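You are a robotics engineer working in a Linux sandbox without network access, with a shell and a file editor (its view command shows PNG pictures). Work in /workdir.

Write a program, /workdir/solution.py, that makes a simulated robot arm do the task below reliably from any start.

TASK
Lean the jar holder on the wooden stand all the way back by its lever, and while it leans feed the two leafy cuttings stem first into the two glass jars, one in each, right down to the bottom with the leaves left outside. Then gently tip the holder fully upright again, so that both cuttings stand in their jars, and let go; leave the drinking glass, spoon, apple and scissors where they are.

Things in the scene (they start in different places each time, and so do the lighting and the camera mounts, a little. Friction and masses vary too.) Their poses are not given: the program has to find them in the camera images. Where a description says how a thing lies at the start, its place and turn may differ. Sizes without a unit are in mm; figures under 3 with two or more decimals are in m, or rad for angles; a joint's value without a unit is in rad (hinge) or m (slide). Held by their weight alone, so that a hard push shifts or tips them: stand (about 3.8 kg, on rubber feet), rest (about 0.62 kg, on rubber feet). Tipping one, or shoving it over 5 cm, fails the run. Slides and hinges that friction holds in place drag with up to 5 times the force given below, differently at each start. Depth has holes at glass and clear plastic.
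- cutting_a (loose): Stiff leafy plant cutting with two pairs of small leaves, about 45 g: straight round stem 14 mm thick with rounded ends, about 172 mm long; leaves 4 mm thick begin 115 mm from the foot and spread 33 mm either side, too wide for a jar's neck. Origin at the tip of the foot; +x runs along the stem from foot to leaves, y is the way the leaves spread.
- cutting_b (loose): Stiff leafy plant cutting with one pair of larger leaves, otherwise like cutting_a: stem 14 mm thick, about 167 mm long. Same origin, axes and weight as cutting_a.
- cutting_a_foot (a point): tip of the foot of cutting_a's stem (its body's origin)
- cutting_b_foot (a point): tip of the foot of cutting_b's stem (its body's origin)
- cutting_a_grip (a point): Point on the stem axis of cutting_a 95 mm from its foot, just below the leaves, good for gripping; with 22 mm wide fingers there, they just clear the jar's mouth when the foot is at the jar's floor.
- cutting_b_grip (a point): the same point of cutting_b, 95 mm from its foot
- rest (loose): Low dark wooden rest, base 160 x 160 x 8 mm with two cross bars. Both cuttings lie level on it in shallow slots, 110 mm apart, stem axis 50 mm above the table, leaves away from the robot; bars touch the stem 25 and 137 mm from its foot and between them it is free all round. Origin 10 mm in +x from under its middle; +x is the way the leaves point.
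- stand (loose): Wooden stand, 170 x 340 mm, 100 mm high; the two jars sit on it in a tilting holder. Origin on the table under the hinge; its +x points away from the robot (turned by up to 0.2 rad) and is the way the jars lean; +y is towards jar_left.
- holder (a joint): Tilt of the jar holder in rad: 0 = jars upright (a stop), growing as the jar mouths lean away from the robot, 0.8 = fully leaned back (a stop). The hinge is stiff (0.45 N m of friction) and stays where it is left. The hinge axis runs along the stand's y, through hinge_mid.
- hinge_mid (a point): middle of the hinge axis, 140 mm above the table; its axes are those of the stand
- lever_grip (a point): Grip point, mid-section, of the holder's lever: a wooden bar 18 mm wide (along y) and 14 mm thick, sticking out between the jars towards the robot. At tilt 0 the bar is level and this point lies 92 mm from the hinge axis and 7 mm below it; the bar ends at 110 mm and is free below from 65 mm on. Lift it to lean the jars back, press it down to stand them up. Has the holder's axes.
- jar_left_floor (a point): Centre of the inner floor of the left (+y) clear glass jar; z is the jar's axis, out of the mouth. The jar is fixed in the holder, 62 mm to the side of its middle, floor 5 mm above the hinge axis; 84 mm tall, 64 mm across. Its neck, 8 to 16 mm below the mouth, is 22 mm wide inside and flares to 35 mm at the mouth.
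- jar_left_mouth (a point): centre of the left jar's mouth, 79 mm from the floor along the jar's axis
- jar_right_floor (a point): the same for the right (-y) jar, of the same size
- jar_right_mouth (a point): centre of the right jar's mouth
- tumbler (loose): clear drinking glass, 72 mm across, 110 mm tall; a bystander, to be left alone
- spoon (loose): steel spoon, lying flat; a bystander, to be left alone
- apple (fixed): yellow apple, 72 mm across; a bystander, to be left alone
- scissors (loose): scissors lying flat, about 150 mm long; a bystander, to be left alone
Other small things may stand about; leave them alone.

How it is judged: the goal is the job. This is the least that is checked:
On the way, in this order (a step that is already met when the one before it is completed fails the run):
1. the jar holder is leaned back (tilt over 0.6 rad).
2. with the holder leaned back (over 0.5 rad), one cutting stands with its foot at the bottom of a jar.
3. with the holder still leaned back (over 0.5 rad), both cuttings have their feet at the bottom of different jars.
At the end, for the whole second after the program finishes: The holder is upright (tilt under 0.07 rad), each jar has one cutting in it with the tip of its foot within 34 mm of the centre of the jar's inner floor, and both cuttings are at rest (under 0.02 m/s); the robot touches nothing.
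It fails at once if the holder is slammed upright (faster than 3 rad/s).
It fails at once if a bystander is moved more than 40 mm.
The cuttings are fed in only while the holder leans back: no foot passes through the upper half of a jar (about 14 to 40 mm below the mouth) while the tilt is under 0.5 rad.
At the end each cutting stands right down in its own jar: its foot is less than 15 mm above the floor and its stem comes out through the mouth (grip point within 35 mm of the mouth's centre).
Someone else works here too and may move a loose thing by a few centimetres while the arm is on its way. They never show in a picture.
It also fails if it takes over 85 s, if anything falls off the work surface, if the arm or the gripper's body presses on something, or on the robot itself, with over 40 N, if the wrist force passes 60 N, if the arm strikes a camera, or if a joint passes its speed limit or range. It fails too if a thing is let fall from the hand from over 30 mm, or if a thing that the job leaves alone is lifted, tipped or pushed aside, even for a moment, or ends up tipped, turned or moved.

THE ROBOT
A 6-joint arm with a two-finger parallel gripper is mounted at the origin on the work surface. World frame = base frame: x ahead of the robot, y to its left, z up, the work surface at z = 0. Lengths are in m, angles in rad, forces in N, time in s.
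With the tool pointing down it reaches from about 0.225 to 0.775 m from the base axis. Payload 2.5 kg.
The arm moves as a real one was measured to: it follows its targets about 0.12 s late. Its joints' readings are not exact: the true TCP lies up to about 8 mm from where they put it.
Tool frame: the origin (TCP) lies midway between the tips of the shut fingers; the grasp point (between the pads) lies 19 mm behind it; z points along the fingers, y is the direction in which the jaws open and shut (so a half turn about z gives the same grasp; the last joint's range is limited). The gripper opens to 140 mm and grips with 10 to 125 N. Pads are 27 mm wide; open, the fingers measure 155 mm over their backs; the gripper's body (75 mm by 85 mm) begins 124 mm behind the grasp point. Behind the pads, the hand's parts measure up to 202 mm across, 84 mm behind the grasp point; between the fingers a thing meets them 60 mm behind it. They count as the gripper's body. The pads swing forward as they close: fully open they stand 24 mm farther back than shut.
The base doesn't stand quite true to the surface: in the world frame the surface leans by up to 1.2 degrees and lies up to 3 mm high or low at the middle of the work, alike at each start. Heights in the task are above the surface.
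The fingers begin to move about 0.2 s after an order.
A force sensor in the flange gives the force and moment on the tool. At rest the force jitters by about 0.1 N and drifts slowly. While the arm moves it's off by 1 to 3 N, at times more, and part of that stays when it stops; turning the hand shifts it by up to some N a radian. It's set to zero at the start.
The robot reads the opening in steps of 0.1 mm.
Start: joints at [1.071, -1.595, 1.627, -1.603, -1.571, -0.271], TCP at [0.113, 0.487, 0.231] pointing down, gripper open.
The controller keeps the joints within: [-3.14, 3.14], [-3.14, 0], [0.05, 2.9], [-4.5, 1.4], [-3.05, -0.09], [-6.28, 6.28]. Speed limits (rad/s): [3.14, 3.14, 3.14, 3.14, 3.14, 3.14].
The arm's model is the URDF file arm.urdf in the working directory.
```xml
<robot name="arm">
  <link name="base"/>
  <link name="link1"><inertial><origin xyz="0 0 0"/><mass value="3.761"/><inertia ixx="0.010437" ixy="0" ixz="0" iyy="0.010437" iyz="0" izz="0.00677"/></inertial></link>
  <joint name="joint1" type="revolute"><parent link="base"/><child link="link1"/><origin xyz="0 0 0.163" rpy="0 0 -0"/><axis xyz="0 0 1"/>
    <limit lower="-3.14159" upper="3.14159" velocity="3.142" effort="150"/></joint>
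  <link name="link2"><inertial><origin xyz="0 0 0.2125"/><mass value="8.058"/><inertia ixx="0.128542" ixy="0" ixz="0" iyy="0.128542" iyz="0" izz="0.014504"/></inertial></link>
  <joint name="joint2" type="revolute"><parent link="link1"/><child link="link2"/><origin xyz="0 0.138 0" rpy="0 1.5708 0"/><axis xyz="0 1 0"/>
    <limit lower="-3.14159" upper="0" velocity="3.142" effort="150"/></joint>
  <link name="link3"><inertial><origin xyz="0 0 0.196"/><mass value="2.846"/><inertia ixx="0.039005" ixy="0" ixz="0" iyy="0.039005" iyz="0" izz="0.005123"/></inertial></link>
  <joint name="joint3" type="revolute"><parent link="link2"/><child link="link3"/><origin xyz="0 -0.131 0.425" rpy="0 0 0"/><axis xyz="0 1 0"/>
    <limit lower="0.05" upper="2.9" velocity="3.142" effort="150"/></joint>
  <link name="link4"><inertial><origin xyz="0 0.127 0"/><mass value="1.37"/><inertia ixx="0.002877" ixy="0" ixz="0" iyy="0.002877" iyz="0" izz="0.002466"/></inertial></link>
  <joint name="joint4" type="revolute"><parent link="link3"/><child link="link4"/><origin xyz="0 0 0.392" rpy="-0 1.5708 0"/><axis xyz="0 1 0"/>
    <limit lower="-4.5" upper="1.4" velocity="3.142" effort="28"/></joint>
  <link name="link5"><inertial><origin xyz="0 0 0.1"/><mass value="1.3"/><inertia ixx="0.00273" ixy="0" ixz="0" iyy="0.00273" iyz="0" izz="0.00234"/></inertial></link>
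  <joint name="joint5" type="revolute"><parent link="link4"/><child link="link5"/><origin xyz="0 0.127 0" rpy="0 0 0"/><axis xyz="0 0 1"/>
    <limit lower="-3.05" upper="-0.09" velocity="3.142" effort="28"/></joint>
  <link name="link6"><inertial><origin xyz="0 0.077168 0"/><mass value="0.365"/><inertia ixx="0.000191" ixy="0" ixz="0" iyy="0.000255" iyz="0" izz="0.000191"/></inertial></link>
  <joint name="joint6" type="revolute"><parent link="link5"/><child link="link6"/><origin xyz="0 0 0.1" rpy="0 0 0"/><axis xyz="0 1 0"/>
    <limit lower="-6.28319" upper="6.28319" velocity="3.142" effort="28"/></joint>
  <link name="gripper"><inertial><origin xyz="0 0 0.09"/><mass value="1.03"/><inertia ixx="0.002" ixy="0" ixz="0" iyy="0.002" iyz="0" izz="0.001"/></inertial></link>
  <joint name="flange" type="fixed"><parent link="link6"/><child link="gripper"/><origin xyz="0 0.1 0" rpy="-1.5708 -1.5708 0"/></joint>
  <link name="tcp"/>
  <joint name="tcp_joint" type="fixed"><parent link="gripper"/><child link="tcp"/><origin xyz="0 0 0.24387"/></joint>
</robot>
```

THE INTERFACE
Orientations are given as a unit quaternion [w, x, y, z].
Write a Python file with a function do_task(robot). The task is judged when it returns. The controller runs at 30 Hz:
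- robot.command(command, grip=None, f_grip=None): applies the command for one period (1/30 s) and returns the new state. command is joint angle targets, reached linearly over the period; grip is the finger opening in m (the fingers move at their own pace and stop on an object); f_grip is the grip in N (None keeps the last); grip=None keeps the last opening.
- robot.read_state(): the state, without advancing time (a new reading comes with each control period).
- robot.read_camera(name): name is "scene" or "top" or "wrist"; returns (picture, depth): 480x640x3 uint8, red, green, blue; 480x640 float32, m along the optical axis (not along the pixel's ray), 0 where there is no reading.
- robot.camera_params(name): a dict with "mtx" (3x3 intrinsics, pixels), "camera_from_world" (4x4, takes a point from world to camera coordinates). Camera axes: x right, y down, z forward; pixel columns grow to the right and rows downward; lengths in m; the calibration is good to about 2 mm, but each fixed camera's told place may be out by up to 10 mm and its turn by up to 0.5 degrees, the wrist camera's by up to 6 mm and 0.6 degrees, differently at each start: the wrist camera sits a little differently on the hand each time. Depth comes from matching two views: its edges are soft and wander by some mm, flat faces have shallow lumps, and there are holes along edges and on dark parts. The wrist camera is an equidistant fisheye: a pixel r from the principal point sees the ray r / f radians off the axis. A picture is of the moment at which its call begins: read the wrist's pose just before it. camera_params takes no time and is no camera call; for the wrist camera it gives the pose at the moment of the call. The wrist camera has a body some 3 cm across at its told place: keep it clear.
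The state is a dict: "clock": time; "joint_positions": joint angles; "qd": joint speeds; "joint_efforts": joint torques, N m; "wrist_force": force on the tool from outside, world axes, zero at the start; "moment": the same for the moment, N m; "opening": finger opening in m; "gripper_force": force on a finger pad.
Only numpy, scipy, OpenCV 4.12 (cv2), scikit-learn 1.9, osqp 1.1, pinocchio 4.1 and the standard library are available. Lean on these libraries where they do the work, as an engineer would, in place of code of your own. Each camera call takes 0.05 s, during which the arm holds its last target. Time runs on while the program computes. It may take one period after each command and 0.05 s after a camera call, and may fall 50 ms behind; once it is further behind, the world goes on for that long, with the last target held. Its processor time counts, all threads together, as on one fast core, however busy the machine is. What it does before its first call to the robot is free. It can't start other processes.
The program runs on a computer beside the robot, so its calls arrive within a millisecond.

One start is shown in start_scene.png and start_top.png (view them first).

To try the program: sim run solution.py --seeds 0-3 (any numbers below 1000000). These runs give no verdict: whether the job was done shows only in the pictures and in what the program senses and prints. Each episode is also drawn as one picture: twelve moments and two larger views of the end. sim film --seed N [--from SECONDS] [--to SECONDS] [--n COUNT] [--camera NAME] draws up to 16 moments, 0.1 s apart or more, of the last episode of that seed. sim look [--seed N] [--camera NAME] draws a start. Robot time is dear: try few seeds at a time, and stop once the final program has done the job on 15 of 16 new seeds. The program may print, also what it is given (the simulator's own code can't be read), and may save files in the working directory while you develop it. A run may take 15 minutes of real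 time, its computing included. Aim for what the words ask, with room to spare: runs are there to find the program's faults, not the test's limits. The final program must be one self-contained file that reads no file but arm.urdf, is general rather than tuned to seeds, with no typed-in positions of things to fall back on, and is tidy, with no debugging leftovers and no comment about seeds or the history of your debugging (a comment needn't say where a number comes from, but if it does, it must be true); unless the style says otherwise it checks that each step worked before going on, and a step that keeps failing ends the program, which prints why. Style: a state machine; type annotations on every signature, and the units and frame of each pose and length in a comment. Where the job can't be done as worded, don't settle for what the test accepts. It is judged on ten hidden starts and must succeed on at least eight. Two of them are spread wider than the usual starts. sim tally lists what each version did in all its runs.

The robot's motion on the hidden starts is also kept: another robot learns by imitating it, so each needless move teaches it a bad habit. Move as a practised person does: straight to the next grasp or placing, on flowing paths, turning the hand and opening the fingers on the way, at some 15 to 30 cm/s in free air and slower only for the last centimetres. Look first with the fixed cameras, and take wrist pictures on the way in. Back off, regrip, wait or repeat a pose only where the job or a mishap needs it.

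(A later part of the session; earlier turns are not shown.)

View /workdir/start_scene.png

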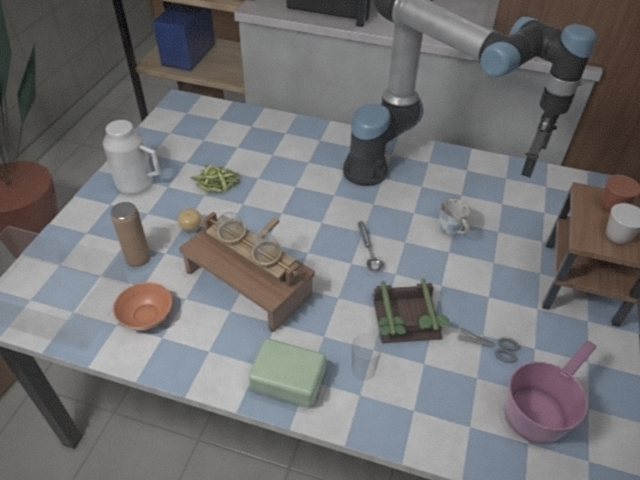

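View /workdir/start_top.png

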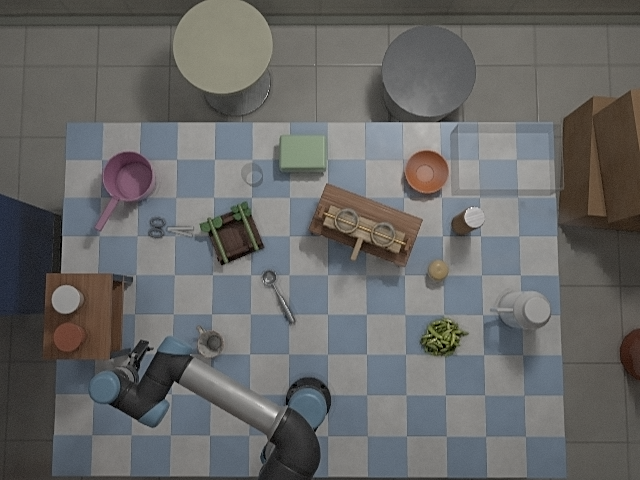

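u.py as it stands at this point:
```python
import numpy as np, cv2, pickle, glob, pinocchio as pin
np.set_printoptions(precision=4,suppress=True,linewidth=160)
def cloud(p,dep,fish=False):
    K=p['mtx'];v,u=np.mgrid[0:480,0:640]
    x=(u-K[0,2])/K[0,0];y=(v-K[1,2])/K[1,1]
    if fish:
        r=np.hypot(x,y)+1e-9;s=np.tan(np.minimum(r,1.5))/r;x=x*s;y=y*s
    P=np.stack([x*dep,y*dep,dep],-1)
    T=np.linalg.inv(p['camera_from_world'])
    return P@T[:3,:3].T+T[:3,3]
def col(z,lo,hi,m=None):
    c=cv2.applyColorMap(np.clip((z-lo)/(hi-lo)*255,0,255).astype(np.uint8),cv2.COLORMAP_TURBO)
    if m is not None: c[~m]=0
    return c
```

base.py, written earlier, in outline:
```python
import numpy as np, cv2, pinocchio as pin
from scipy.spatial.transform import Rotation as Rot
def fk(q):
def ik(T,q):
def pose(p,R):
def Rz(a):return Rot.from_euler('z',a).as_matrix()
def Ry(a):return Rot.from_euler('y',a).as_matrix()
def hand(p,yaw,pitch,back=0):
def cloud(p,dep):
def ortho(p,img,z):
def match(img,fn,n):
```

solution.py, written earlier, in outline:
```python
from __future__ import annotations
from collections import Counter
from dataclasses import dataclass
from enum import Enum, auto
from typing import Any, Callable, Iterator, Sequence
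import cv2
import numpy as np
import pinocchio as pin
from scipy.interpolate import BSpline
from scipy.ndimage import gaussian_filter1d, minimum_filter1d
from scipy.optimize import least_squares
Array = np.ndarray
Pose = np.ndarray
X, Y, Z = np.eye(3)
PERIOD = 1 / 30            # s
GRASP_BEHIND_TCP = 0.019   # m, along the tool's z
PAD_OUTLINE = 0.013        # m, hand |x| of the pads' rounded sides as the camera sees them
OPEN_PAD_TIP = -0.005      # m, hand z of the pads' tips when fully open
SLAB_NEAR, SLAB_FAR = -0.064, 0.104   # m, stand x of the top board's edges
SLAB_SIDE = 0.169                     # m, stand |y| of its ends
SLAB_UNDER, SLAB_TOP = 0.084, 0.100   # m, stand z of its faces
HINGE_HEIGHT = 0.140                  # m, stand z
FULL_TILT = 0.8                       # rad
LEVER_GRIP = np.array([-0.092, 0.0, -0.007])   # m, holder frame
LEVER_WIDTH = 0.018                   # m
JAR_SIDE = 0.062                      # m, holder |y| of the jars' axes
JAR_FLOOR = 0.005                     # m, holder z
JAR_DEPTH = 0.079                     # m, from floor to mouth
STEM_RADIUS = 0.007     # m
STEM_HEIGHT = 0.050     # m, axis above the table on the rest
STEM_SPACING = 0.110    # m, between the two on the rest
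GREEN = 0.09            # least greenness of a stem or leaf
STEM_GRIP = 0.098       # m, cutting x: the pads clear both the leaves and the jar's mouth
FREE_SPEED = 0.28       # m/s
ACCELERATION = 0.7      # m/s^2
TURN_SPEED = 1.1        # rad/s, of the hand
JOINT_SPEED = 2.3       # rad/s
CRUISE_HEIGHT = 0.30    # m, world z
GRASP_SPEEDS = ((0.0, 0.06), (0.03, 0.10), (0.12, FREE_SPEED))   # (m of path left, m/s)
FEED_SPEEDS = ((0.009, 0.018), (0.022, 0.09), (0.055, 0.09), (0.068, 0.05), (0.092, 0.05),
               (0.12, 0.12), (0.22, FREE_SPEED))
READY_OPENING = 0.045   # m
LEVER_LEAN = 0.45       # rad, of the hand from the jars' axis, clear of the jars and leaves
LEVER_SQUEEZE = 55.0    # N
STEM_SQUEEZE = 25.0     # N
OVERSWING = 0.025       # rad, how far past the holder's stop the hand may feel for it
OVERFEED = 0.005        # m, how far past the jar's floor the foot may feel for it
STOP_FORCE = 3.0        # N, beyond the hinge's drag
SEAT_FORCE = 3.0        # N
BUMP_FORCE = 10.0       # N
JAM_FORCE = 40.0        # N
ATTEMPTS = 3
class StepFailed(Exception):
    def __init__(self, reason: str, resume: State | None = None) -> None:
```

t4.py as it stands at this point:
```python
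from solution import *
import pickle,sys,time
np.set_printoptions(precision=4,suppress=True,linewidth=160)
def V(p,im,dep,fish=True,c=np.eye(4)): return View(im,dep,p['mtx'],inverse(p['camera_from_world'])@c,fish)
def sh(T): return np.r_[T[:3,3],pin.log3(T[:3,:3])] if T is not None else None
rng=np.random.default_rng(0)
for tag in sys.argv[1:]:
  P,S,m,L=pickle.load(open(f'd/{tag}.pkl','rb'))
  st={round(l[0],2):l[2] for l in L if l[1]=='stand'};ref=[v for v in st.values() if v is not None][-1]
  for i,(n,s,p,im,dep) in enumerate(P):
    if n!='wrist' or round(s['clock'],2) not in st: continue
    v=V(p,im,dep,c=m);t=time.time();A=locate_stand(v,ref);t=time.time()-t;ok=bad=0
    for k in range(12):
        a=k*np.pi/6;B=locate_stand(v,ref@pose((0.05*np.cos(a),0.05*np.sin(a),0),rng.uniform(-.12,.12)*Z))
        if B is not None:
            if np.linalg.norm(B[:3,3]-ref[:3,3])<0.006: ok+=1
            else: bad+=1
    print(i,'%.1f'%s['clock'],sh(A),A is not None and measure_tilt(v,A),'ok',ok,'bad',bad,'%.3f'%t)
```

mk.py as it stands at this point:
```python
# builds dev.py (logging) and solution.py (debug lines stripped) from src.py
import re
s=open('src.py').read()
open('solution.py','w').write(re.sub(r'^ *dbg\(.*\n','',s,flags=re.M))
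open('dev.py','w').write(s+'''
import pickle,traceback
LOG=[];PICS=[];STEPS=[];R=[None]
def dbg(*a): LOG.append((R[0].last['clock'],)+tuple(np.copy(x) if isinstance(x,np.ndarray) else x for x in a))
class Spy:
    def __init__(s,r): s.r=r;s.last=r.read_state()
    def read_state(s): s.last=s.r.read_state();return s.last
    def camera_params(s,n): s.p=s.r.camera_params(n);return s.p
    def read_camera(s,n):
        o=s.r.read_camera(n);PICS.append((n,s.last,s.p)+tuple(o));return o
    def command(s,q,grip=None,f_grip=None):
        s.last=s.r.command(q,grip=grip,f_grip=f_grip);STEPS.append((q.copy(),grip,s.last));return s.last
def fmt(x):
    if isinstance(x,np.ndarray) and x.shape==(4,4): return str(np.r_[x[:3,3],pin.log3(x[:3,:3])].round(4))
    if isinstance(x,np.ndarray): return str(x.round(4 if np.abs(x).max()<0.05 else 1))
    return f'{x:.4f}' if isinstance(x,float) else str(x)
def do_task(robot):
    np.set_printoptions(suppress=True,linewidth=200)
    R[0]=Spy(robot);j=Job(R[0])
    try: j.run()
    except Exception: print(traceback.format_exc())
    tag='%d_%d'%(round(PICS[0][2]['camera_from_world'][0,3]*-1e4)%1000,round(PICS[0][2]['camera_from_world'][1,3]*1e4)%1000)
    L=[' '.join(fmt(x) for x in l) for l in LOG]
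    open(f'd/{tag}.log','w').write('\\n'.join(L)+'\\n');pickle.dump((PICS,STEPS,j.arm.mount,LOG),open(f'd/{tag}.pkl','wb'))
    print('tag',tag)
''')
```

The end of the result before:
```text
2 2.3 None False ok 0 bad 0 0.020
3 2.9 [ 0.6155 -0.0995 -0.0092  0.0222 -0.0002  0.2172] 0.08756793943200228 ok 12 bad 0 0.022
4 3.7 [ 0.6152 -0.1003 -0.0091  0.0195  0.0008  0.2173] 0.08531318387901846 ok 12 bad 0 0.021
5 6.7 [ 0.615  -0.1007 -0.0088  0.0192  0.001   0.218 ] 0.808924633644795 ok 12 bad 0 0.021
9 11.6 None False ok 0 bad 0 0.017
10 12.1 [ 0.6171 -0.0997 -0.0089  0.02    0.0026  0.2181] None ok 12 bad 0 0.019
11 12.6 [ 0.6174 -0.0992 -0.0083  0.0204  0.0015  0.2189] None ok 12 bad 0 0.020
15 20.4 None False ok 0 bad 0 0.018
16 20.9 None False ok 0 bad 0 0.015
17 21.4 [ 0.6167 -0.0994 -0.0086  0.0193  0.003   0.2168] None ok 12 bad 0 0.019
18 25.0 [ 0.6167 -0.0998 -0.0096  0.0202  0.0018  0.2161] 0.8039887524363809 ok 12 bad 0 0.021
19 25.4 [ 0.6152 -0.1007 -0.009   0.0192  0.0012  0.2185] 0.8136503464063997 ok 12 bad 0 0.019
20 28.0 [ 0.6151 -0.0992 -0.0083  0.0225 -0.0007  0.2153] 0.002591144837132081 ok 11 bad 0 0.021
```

```bash
cd /workdir; cat > summ.py <<'E'
from u import *
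import sys
from base import fk
for tag in sys.argv[1:]:
    P,S,m,L=pickle.load(open(f'd/{tag}.pkl','rb'));print('==',tag,'mount',m[:3,3])
    txt=open(f'd/{tag}.log').read().splitlines();i=0;line=''
    while i<len(L):
        k=L[i][1]
        if k in('  sw','  in'):
            j=i
            while j<len(L) and L[j][1]==k:j+=1
            F=np.array([l[3] for l in L[i:j]]);t0,t1=L[i][0],L[j-1][0]
            after=np.array([s['wrist_force'] for q,g,s in S if t1-0.01<s['clock']<t1+0.4])
            print('%.1f-%.1f'%(t0,t1),k,'end',np.round(L[j-1][2],3 if k=='  sw' else 1),'Fmed',np.median(F,0).round(1),'Fmax',abs(F).max(0).round(1),'Fend',F[-1].round(1),'give',L[j-1][-1].round(1),'after %.1f'%np.linalg.norm(after-after[-1],axis=1).max());i=j
        else:
            if k=='stand' and L[i][2] is not None: T=L[i][2];print('%.1f stand'%L[i][0],(T[:3,3]*1e3).round(1),'%.3f'%np.arctan2(T[1,0],T[0,0]),end=' | ' if i+1<len(L) and 'tilt' in L[i+1][1] else '\n')
            else: print(txt[i][:130])
            i+=1
E
sim run dev.py --seeds 0,2,3,4 | tee out.txt; python3 summ.py $(awk '/tag/{print $2}' out.txt)
```

```text
seed 0: ran (32.38 s, 0.08 s of it while the program computed)
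  peaks (forces smoothed over 0.04 s; joint_speed as a share of its limit): {'wrist_N': 15.05, 'joint_speed': 0.61}
  printed:
    WITHDRAW failed: no stem comes out of a jar that was fed.
    Stopped with the job unfinished.
    tag 198_496
seed 2: ran (32.3 s)
  peaks (forces smoothed over 0.04 s; joint_speed as a share of its limit): {'wrist_N': 20.39, 'joint_speed': 0.6}; upsets: ['stand was moved 19 mm at 3.6 s']
  printed:
    Both cuttings stand in the upright jars.
    tag 850_477
seed 3: ran (8.48 s)
  peaks (forces smoothed over 0.04 s; joint_speed as a share of its limit): {'wrist_N': 2.57, 'joint_speed': 0.62}; upsets: ['stand was moved 25 mm at 2.6 s']
  printed:
    TAKE_LEVER failed: the wrist camera does not show the lever.
    TAKE_LEVER failed: the wrist camera does not show the lever.
    TAKE_LEVER failed: the wrist camera does not show the lever.
    Stopped with the job unfinished.
    tag 376_266
seed 4: ran (16.07 s)
  peaks (forces smoothed over 0.04 s; joint_speed as a share of its limit): {'wrist_N': 13.98, 'joint_speed': 0.66}
  printed:
    FEED_CUTTING failed: no stem comes out of a jar that was fed.
    Stopped with the job unfinished.
    tag 51_625
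seed 0 drawn, picture: /workdir/pics/film_10_0.png
seed 2 drawn, picture: /workdir/pics/film_10_2.png
seed 3 drawn, picture: /workdir/pics/film_10_3.png
seed 4 drawn, picture: /workdir/pics/film_10_4.png
4 run
== 198_496 mount [-0.0012 -0.0037  0.0017]
2.9 stand [ 561.5 -208.6  -11.8] -0.337 | 2.8667 tilt 0.1410 None
3.1 stand [ 562.3 -208.2  -11.6] -0.335 | 3.1167 tilt 0.0894 0.1145
3.5 stand [ 562.7 -207.7  -11.3] -0.332 | 3.5000 tilt 0.0362 0.1131
4.3167 closed 0.0160 [0.     0.0001 0.    ] [-7.1  6.8  7.1]
4.3-6.4   sw end 0.826 Fmed [-9.8 -1.3 -2.8] Fmax [16.2  2.6  7.8] Fend [-8.5 -1.7 -5.7] give [-0.8  0.3  0.6] after 10.2
6.7 stand [ 562.3 -208.2  -10.6] -0.327 | 6.6500 tilt after 0.8104
8.5000 cutting [ 0.3565  0.2518  0.0465  0.0153 -0.0045  0.0429] [0.3526 0.36   0.0486 0.0148 0.0099 0.0835]
8.9167 cutting [0.3551 0.2518 0.0474 0.0152 0.0022 0.0398] [0.3513 0.3617 0.0494 0.0147 0.0174 0.0556]
9.3000 cutting [0.3556 0.2521 0.0485 0.0148 0.0189 0.0415] [ 0.3511  0.3623  0.0486  0.0154 -0.0066  0.0475]
10.1833 closed 0.0126 [0. 0. 0.] [-0.4  0.1  1.1]
10.6500 held [ 0.0985  0.0005 -0.0001 -0.     -3.1298 -0.    ]
12.9 stand [ 564.7 -206.9  -10.5] -0.333
13.2 stand [ 565.3 -206.5  -10.4] -0.334
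13.6 stand [ 565.5 -206.2  -10.1] -0.334
13.9-15.4   in end [-0.1 -0.   0.9] Fmed [ 0.6 -0.2 -0.1] Fmax [1.7 0.9 3.4] Fend [ 0.4 -0.6  3.4] give [0. 0. 0.] after 5.8
18.3000 cutting [0.3527 0.3612 0.049  0.0148 0.0179 0.0485]
18.7167 cutting [0.3512 0.3607 0.049  0.0151 0.0058 0.0522]
19.1000 cutting [0.3508 0.3609 0.0494 0.0152 0.0001 0.0496]
20.0167 closed 0.0126 [0. 0. 0.] [0.2 0.1 0.8]
20.4833 held [ 0.0984  0.0003 -0.0009 -0.0075 -3.1275 -0.0001]
22.8 stand [ 563.2 -207.   -10. ] -0.334
23.1 stand [ 563.9 -206.9  -10.2] -0.333
23.5 stand [ 564.2 -206.6  -10.3] -0.334
23.8-25.3   in end [-0.1 -0.   1.1] Fmed [ 0.6 -0.  -0.1] Fmax [1.2 0.8 4.3] Fend [ 0.4 -0.4  4.3] give [0. 0. 0.] after 5.1
26.7 stand [ 563.1 -208.6  -11.3] -0.332 | 26.7333 tilt 0.0892 0.8126
27.2 stand [ 562.5 -208.8  -10.7] -0.329 | 27.1833 tilt 0.0365 0.8113
28.0000 closed 0.0159 [0. 0. 0.] [-2.4  0.1  8.6]
28.0-29.8   sw end -0.007 Fmed [0.8 3.3 4. ] Fmax [11.4  6.   9.5] Fend [4.9 4.3 4.9] give [0.4 0.6 0. ] after 13.9
30.1 stand [ 561.9 -207.1  -10.6] -0.334 | 30.0667 tilt after -0.0000
== 850_477 mount [-0.002  -0.0042 -0.0011]
2.8667 stand None
2.8667 tilt 0.1455 None
3.1 stand [ 598.8 -167.7   -9.9] 0.035 | 3.1500 tilt 0.0857 0.1379
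3.5 stand [ 598.  -166.9   -9.8] 0.038 | 3.5000 tilt 0.0380 0.1409
4.3167 closed 0.0154 [ 0.     -0.0011 -0.    ] [-4.7  4.8  6.4]
4.3-6.3   sw end 0.825 Fmed [-11.7  -2.6  -3.8] Fmax [19.4  4.5  6.5] Fend [-10.8  -3.1  -2.6] give [-2.6 -0.5  2. ] after 12.4
6.6167 stand None
6.6167 tilt after None
8.6333 cutting [0.3519 0.4326 0.0539 0.0163 0.0302 0.0415]
9.0500 cutting [0.3597 0.3204 0.0491 0.0168 0.0004 0.0595] [0.3527 0.4309 0.0531 0.0164 0.0287 0.0363]
9.4333 cutting [0.3583 0.319  0.0497 0.0166 0.0079 0.062 ] [0.3517 0.4297 0.0519 0.0168 0.0085 0.0293]
10.3167 closed 0.0126 [0. 0. 0.] [-0.2 -0.6  1.5]
10.7833 held [ 0.0975  0.0002  0.0004 -0.0127  3.1416 -0.    ]
13.1 stand [ 618.7 -172.3   -9.5] 0.010
13.4 stand [ 618.5 -172.4   -8.6] 0.012
13.8 stand [ 617.6 -171.9   -8.2] 0.012
14.1-15.6   in end [0.  0.1 1.4] Fmed [0.  1.  0.6] Fmax [0.9 2.  3.8] Fend [-0.1  1.2  3.8] give [0. 0. 0.] after 4.8
18.5667 cutting
18.9833 cutting [0.3522 0.4301 0.0513 0.0168 0.0048 0.0312]
19.3667 cutting [0.3518 0.4279 0.0516 0.0165 0.0096 0.0623]
20.2500 closed 0.0124 [0. 0. 0.] [-0.1 -0.4  2.1]
20.7167 held [ 0.0976  0.0002  0.0004  0.0201 -3.1376  0.    ]
23.0 stand [ 618.8 -172.5  -10.1] 0.011
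23.4 stand [ 618.4 -172.8   -9.5] 0.012
23.7 stand [ 617.9 -172.3   -9.5] 0.011
24.0-25.5   in end [-0.1  0.1  2.1] Fmed [ 0.3 -0.  -0.3] Fmax [1.1 0.8 4.7] Fend [-0.4  0.1  4.7] give [0. 0. 0.] after 6.1
26.9 stand [ 616.7 -171.2  -10.1] 0.009 | 26.9333 tilt 0.0890 0.7002
27.4 stand [ 616.2 -171.5   -9.7] 0.010 | 27.3500 tilt 0.0397 0.7020
28.2000 closed 0.0159 [0. 0. 0.] [-2.4  1.1  5.4]
28.2-29.8   sw end -0.001 Fmed [1.4 2.3 3. ] Fmax [11.6  4.5  7. ] Fend [6.7 2.9 4.2] give [0.1 0.4 0. ] after 10.0
30.0667 stand None
30.0667 tilt after None
== 376_266 mount [-0.0002 -0.0006  0.0037]
2.5667 stand None
2.5667 tilt 0.1450 None
2.8500 stand None
2.8500 tilt 0.0853 None
3.2000 stand None
3.2000 tilt 0.0378 None
3.9833 stand None
3.9833 tilt 0.1490 None
4.6333 stand None
4.6333 tilt 0.0900 None
5.0167 stand None
5.0167 tilt 0.0367 None
5.8000 stand None
5.8000 tilt 0.1484 None
6.5500 stand None
6.5500 tilt 0.0887 None
6.9000 stand None
6.9000 tilt 0.0399 None
== 51_625 mount [-0.0003  0.0021 -0.0026]
2.9 stand [ 529.5 -193.2   -9.5] -0.008 | 2.8667 tilt 0.1445 0.1881
3.1 stand [ 529.6 -192.9   -9.3] -0.007 | 3.1500 tilt 0.0849 None
3.5 stand [ 529.5 -193.    -9.2] -0.007 | 3.5000 tilt 0.0376 0.1860
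4.3167 closed 0.0159 [0.     0.0002 0.    ] [-5.5  5.6  4.5]
4.3-6.1   sw end 0.819 Fmed [-9.3  0.7 -2.2] Fmax [12.8  4.3  5.7] Fend [-7.5 -0.7 -5.7] give [-0.3  0.1  0.2] after 10.9
6.4 stand [ 528.9 -194.5   -8.7] -0.008 | 6.3833 tilt after 0.8036
8.0333 cutting [ 0.4617  0.1847  0.047   0.018  -0.0065 -0.0491] [ 0.4685  0.2947  0.0494  0.0179 -0.0117 -0.0443]
8.4500 cutting [ 0.4612  0.1843  0.0471  0.018  -0.0043 -0.045 ] [ 0.4686  0.2939  0.0495  0.0183  0.0116 -0.0353]
8.8333 cutting [ 0.4608  0.1841  0.0471  0.0181 -0.0018 -0.0408] [ 0.4667  0.2945  0.0496  0.0184  0.0109 -0.0449]
9.7167 closed 0.0126 [0. 0. 0.] [-0.8 -0.5  1.9]
10.1833 held [ 0.0984 -0.0003 -0.0002  0.0023 -3.1313  0.    ]
11.9 stand [ 531.  -192.9   -9.1] -0.010
12.3 stand [ 531.8 -193.5   -9.1] -0.007
12.6 stand [ 531.7 -193.2   -8.8] -0.008
12.9-14.4   in end [-0.   0.   1.1] Fmed [0.2 0.3 0.2] Fmax [0.9 1.1 3.4] Fend [0.7 0.4 3.4] give [0. 0. 0.] after 5.0
```

```bash
cd /workdir; cat > pick.py <<'E'
from u import *
import sys
t=[]
for a in sys.argv[1:]:
    tag,i=a.split(':');P=pickle.load(open(f'd/{tag}.pkl','rb'))[0];n,s,p,im,dep=P[int(i)]
    im=im[...,::-1].copy()
    if n=='scene': im=cv2.resize(im[160:340,130:370],(640,480),interpolation=cv2.INTER_CUBIC)
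    cv2.putText(im,a+' %.1f'%s['clock'],(5,25),0,0.8,(0,255,255),2);t.append(im)
while len(t)%3:t.append(t[0]*0)
cv2.imwrite('m.png',np.vstack([np.hstack(t[i:i+3]) for i in range(0,len(t),3)]))
E
python3 pick.py 376_266:2 376_266:3 376_266:4 850_477:2 850_477:5 850_477:-2 198_496:-1 51_625:-1 850_477:14
```

View /workdir/m.png

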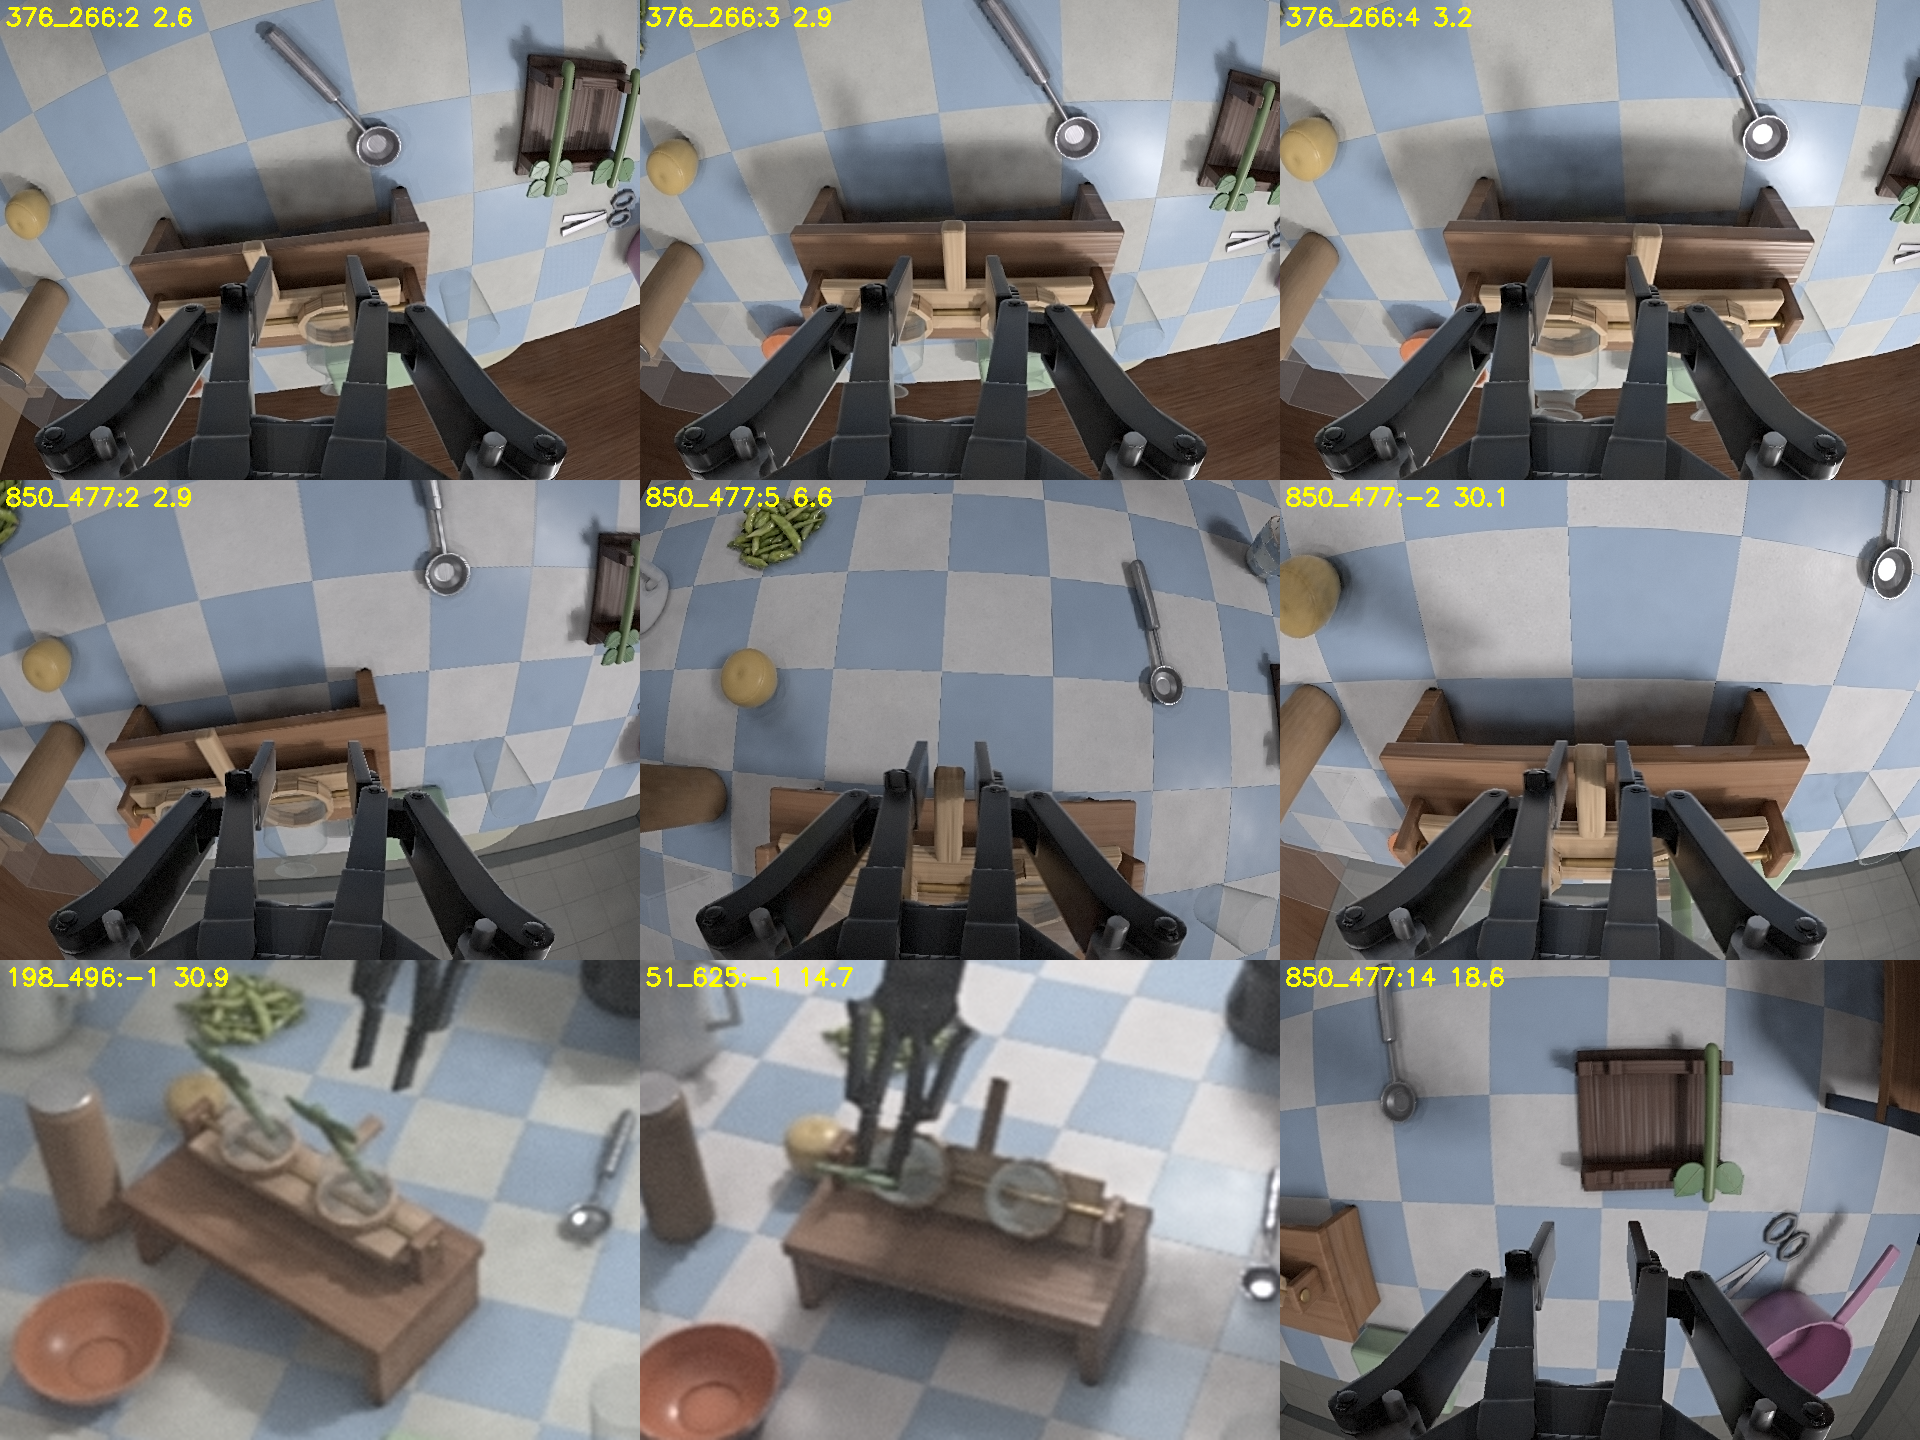

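```bash
cd /workdir; cat > t5.py <<'E'
exec(open('t4.py').read().split('rng=')[0])
import solution as S_
to=S_.trace_outline;last=[]
def spy(v,f,e,*a):
    s,r=to(v,f,e,*a);last.append((e,s,r,f));return s,r
S_.trace_outline=spy;outs=[]
for tag,i,g in (('376_266',3,pose((.57,-.1,-.009),(.02,0,-.075))),('850_477',5,pose((.6,-.167,-.009),(.02,0,.035))),('850_477',-2,pose((.616,-.171,-.009),(.02,0,.01)))):
    P,S,m,L=pickle.load(open(f'd/{tag}.pkl','rb'));n,s,p,im,dep=P[i];v=V(p,im,dep,c=m);last.clear();print(sh(locate_stand(v,g)))
    for e,s,r,f in last: print([int(s[e[:,2]@o>.5].sum()) for o in (-X,X,-Y,Y)],sh(f))
    o=cv2.resize(im[...,::-1],None,fx=2,fy=2,interpolation=cv2.INTER_CUBIC)
    for u in v.project(apply(f,e[:,0])): cv2.circle(o,tuple(np.int32(u*2+.5).tolist()),1,(0,255,0),-1)
    for u in v.project(v.camera[:3,3]+r): cv2.circle(o,tuple(np.int32(u*2+.5).tolist()),1,(0,0,255),-1)
    import u as U
    d=cv2.resize(U.col(U.cloud(p,dep,True)[...,2],-0.02,0.15,dep>0),None,fx=2,fy=2)
    outs.append(np.hstack([o[380:800,140:1120],d[380:800,140:1120]]))
cv2.imwrite('m.png',np.vstack(outs))
outs=[]
for tag,i,tl in (('198_496',12,.8),('850_477',12,.8),('850_477',12,.7),('51_625',12,.8),('198_496',20,.8),('850_477',20,.7)):
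    P,S,m,L=pickle.load(open(f'd/{tag}.pkl','rb'));n,s,p,im,dep=P[i];v=V(p,im,dep,c=m)
    st=[l[2] for l in L if l[1]=='stand' and abs(l[0]-s['clock'])<.01][0]
    o=cv2.resize(im[...,::-1],None,fx=4,fy=4,interpolation=cv2.INTER_CUBIC);o[cv2.resize((dep==0).astype(np.uint8),None,fx=4,fy=4)>0,0]=200
    a=np.linspace(0,6.28,40)
    for sd in(-1,1):
      for r_,z in ((.0175,.079),(.011,.067)):
        for u in v.project(apply(jar_pose(st,tl,sd),np.c_[r_*np.cos(a),r_*np.sin(a),z+0*a])): cv2.circle(o,tuple(np.int32(u*4+1.5).tolist()),2,(0,255,0),-1)
    outs.append(o[:420,700:1650])
cv2.imwrite('m2.png',np.vstack([np.hstack(outs[i:i+2]) for i in (0,2,4)]))
E
python3 t5.py
```

View /workdir/m.png

View /workdir/m2.png

```text
None
[2, 10, 17, 19] [ 0.57   -0.1    -0.0096  0.0189  0.0046 -0.075 ]
[5, 8, 22, 22] [ 0.562  -0.0613 -0.0089  0.0188  0.0046 -0.0926]
[2, 8, 22, 20] [ 0.562  -0.0613 -0.0089  0.0188  0.0046 -0.0965]
None
[14, 0, 16, 18] [ 0.6    -0.167  -0.0092  0.0259  0.0061  0.0351]
[15, 0, 16, 17] [ 0.6165 -0.1717 -0.0094  0.0254  0.0062  0.0084]
[15, 0, 14, 18] [ 0.6166 -0.1715 -0.0094  0.0254  0.0062  0.0123]
None
[10, 0, 23, 23] [ 0.616  -0.171  -0.0093  0.0269  0.0047  0.01  ]
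[11, 0, 23, 23] [ 0.6157 -0.1706 -0.0094  0.0269  0.0047  0.0096]
[12, 0, 23, 23] [ 0.6158 -0.1706 -0.0094  0.0269  0.0047  0.0102]
```

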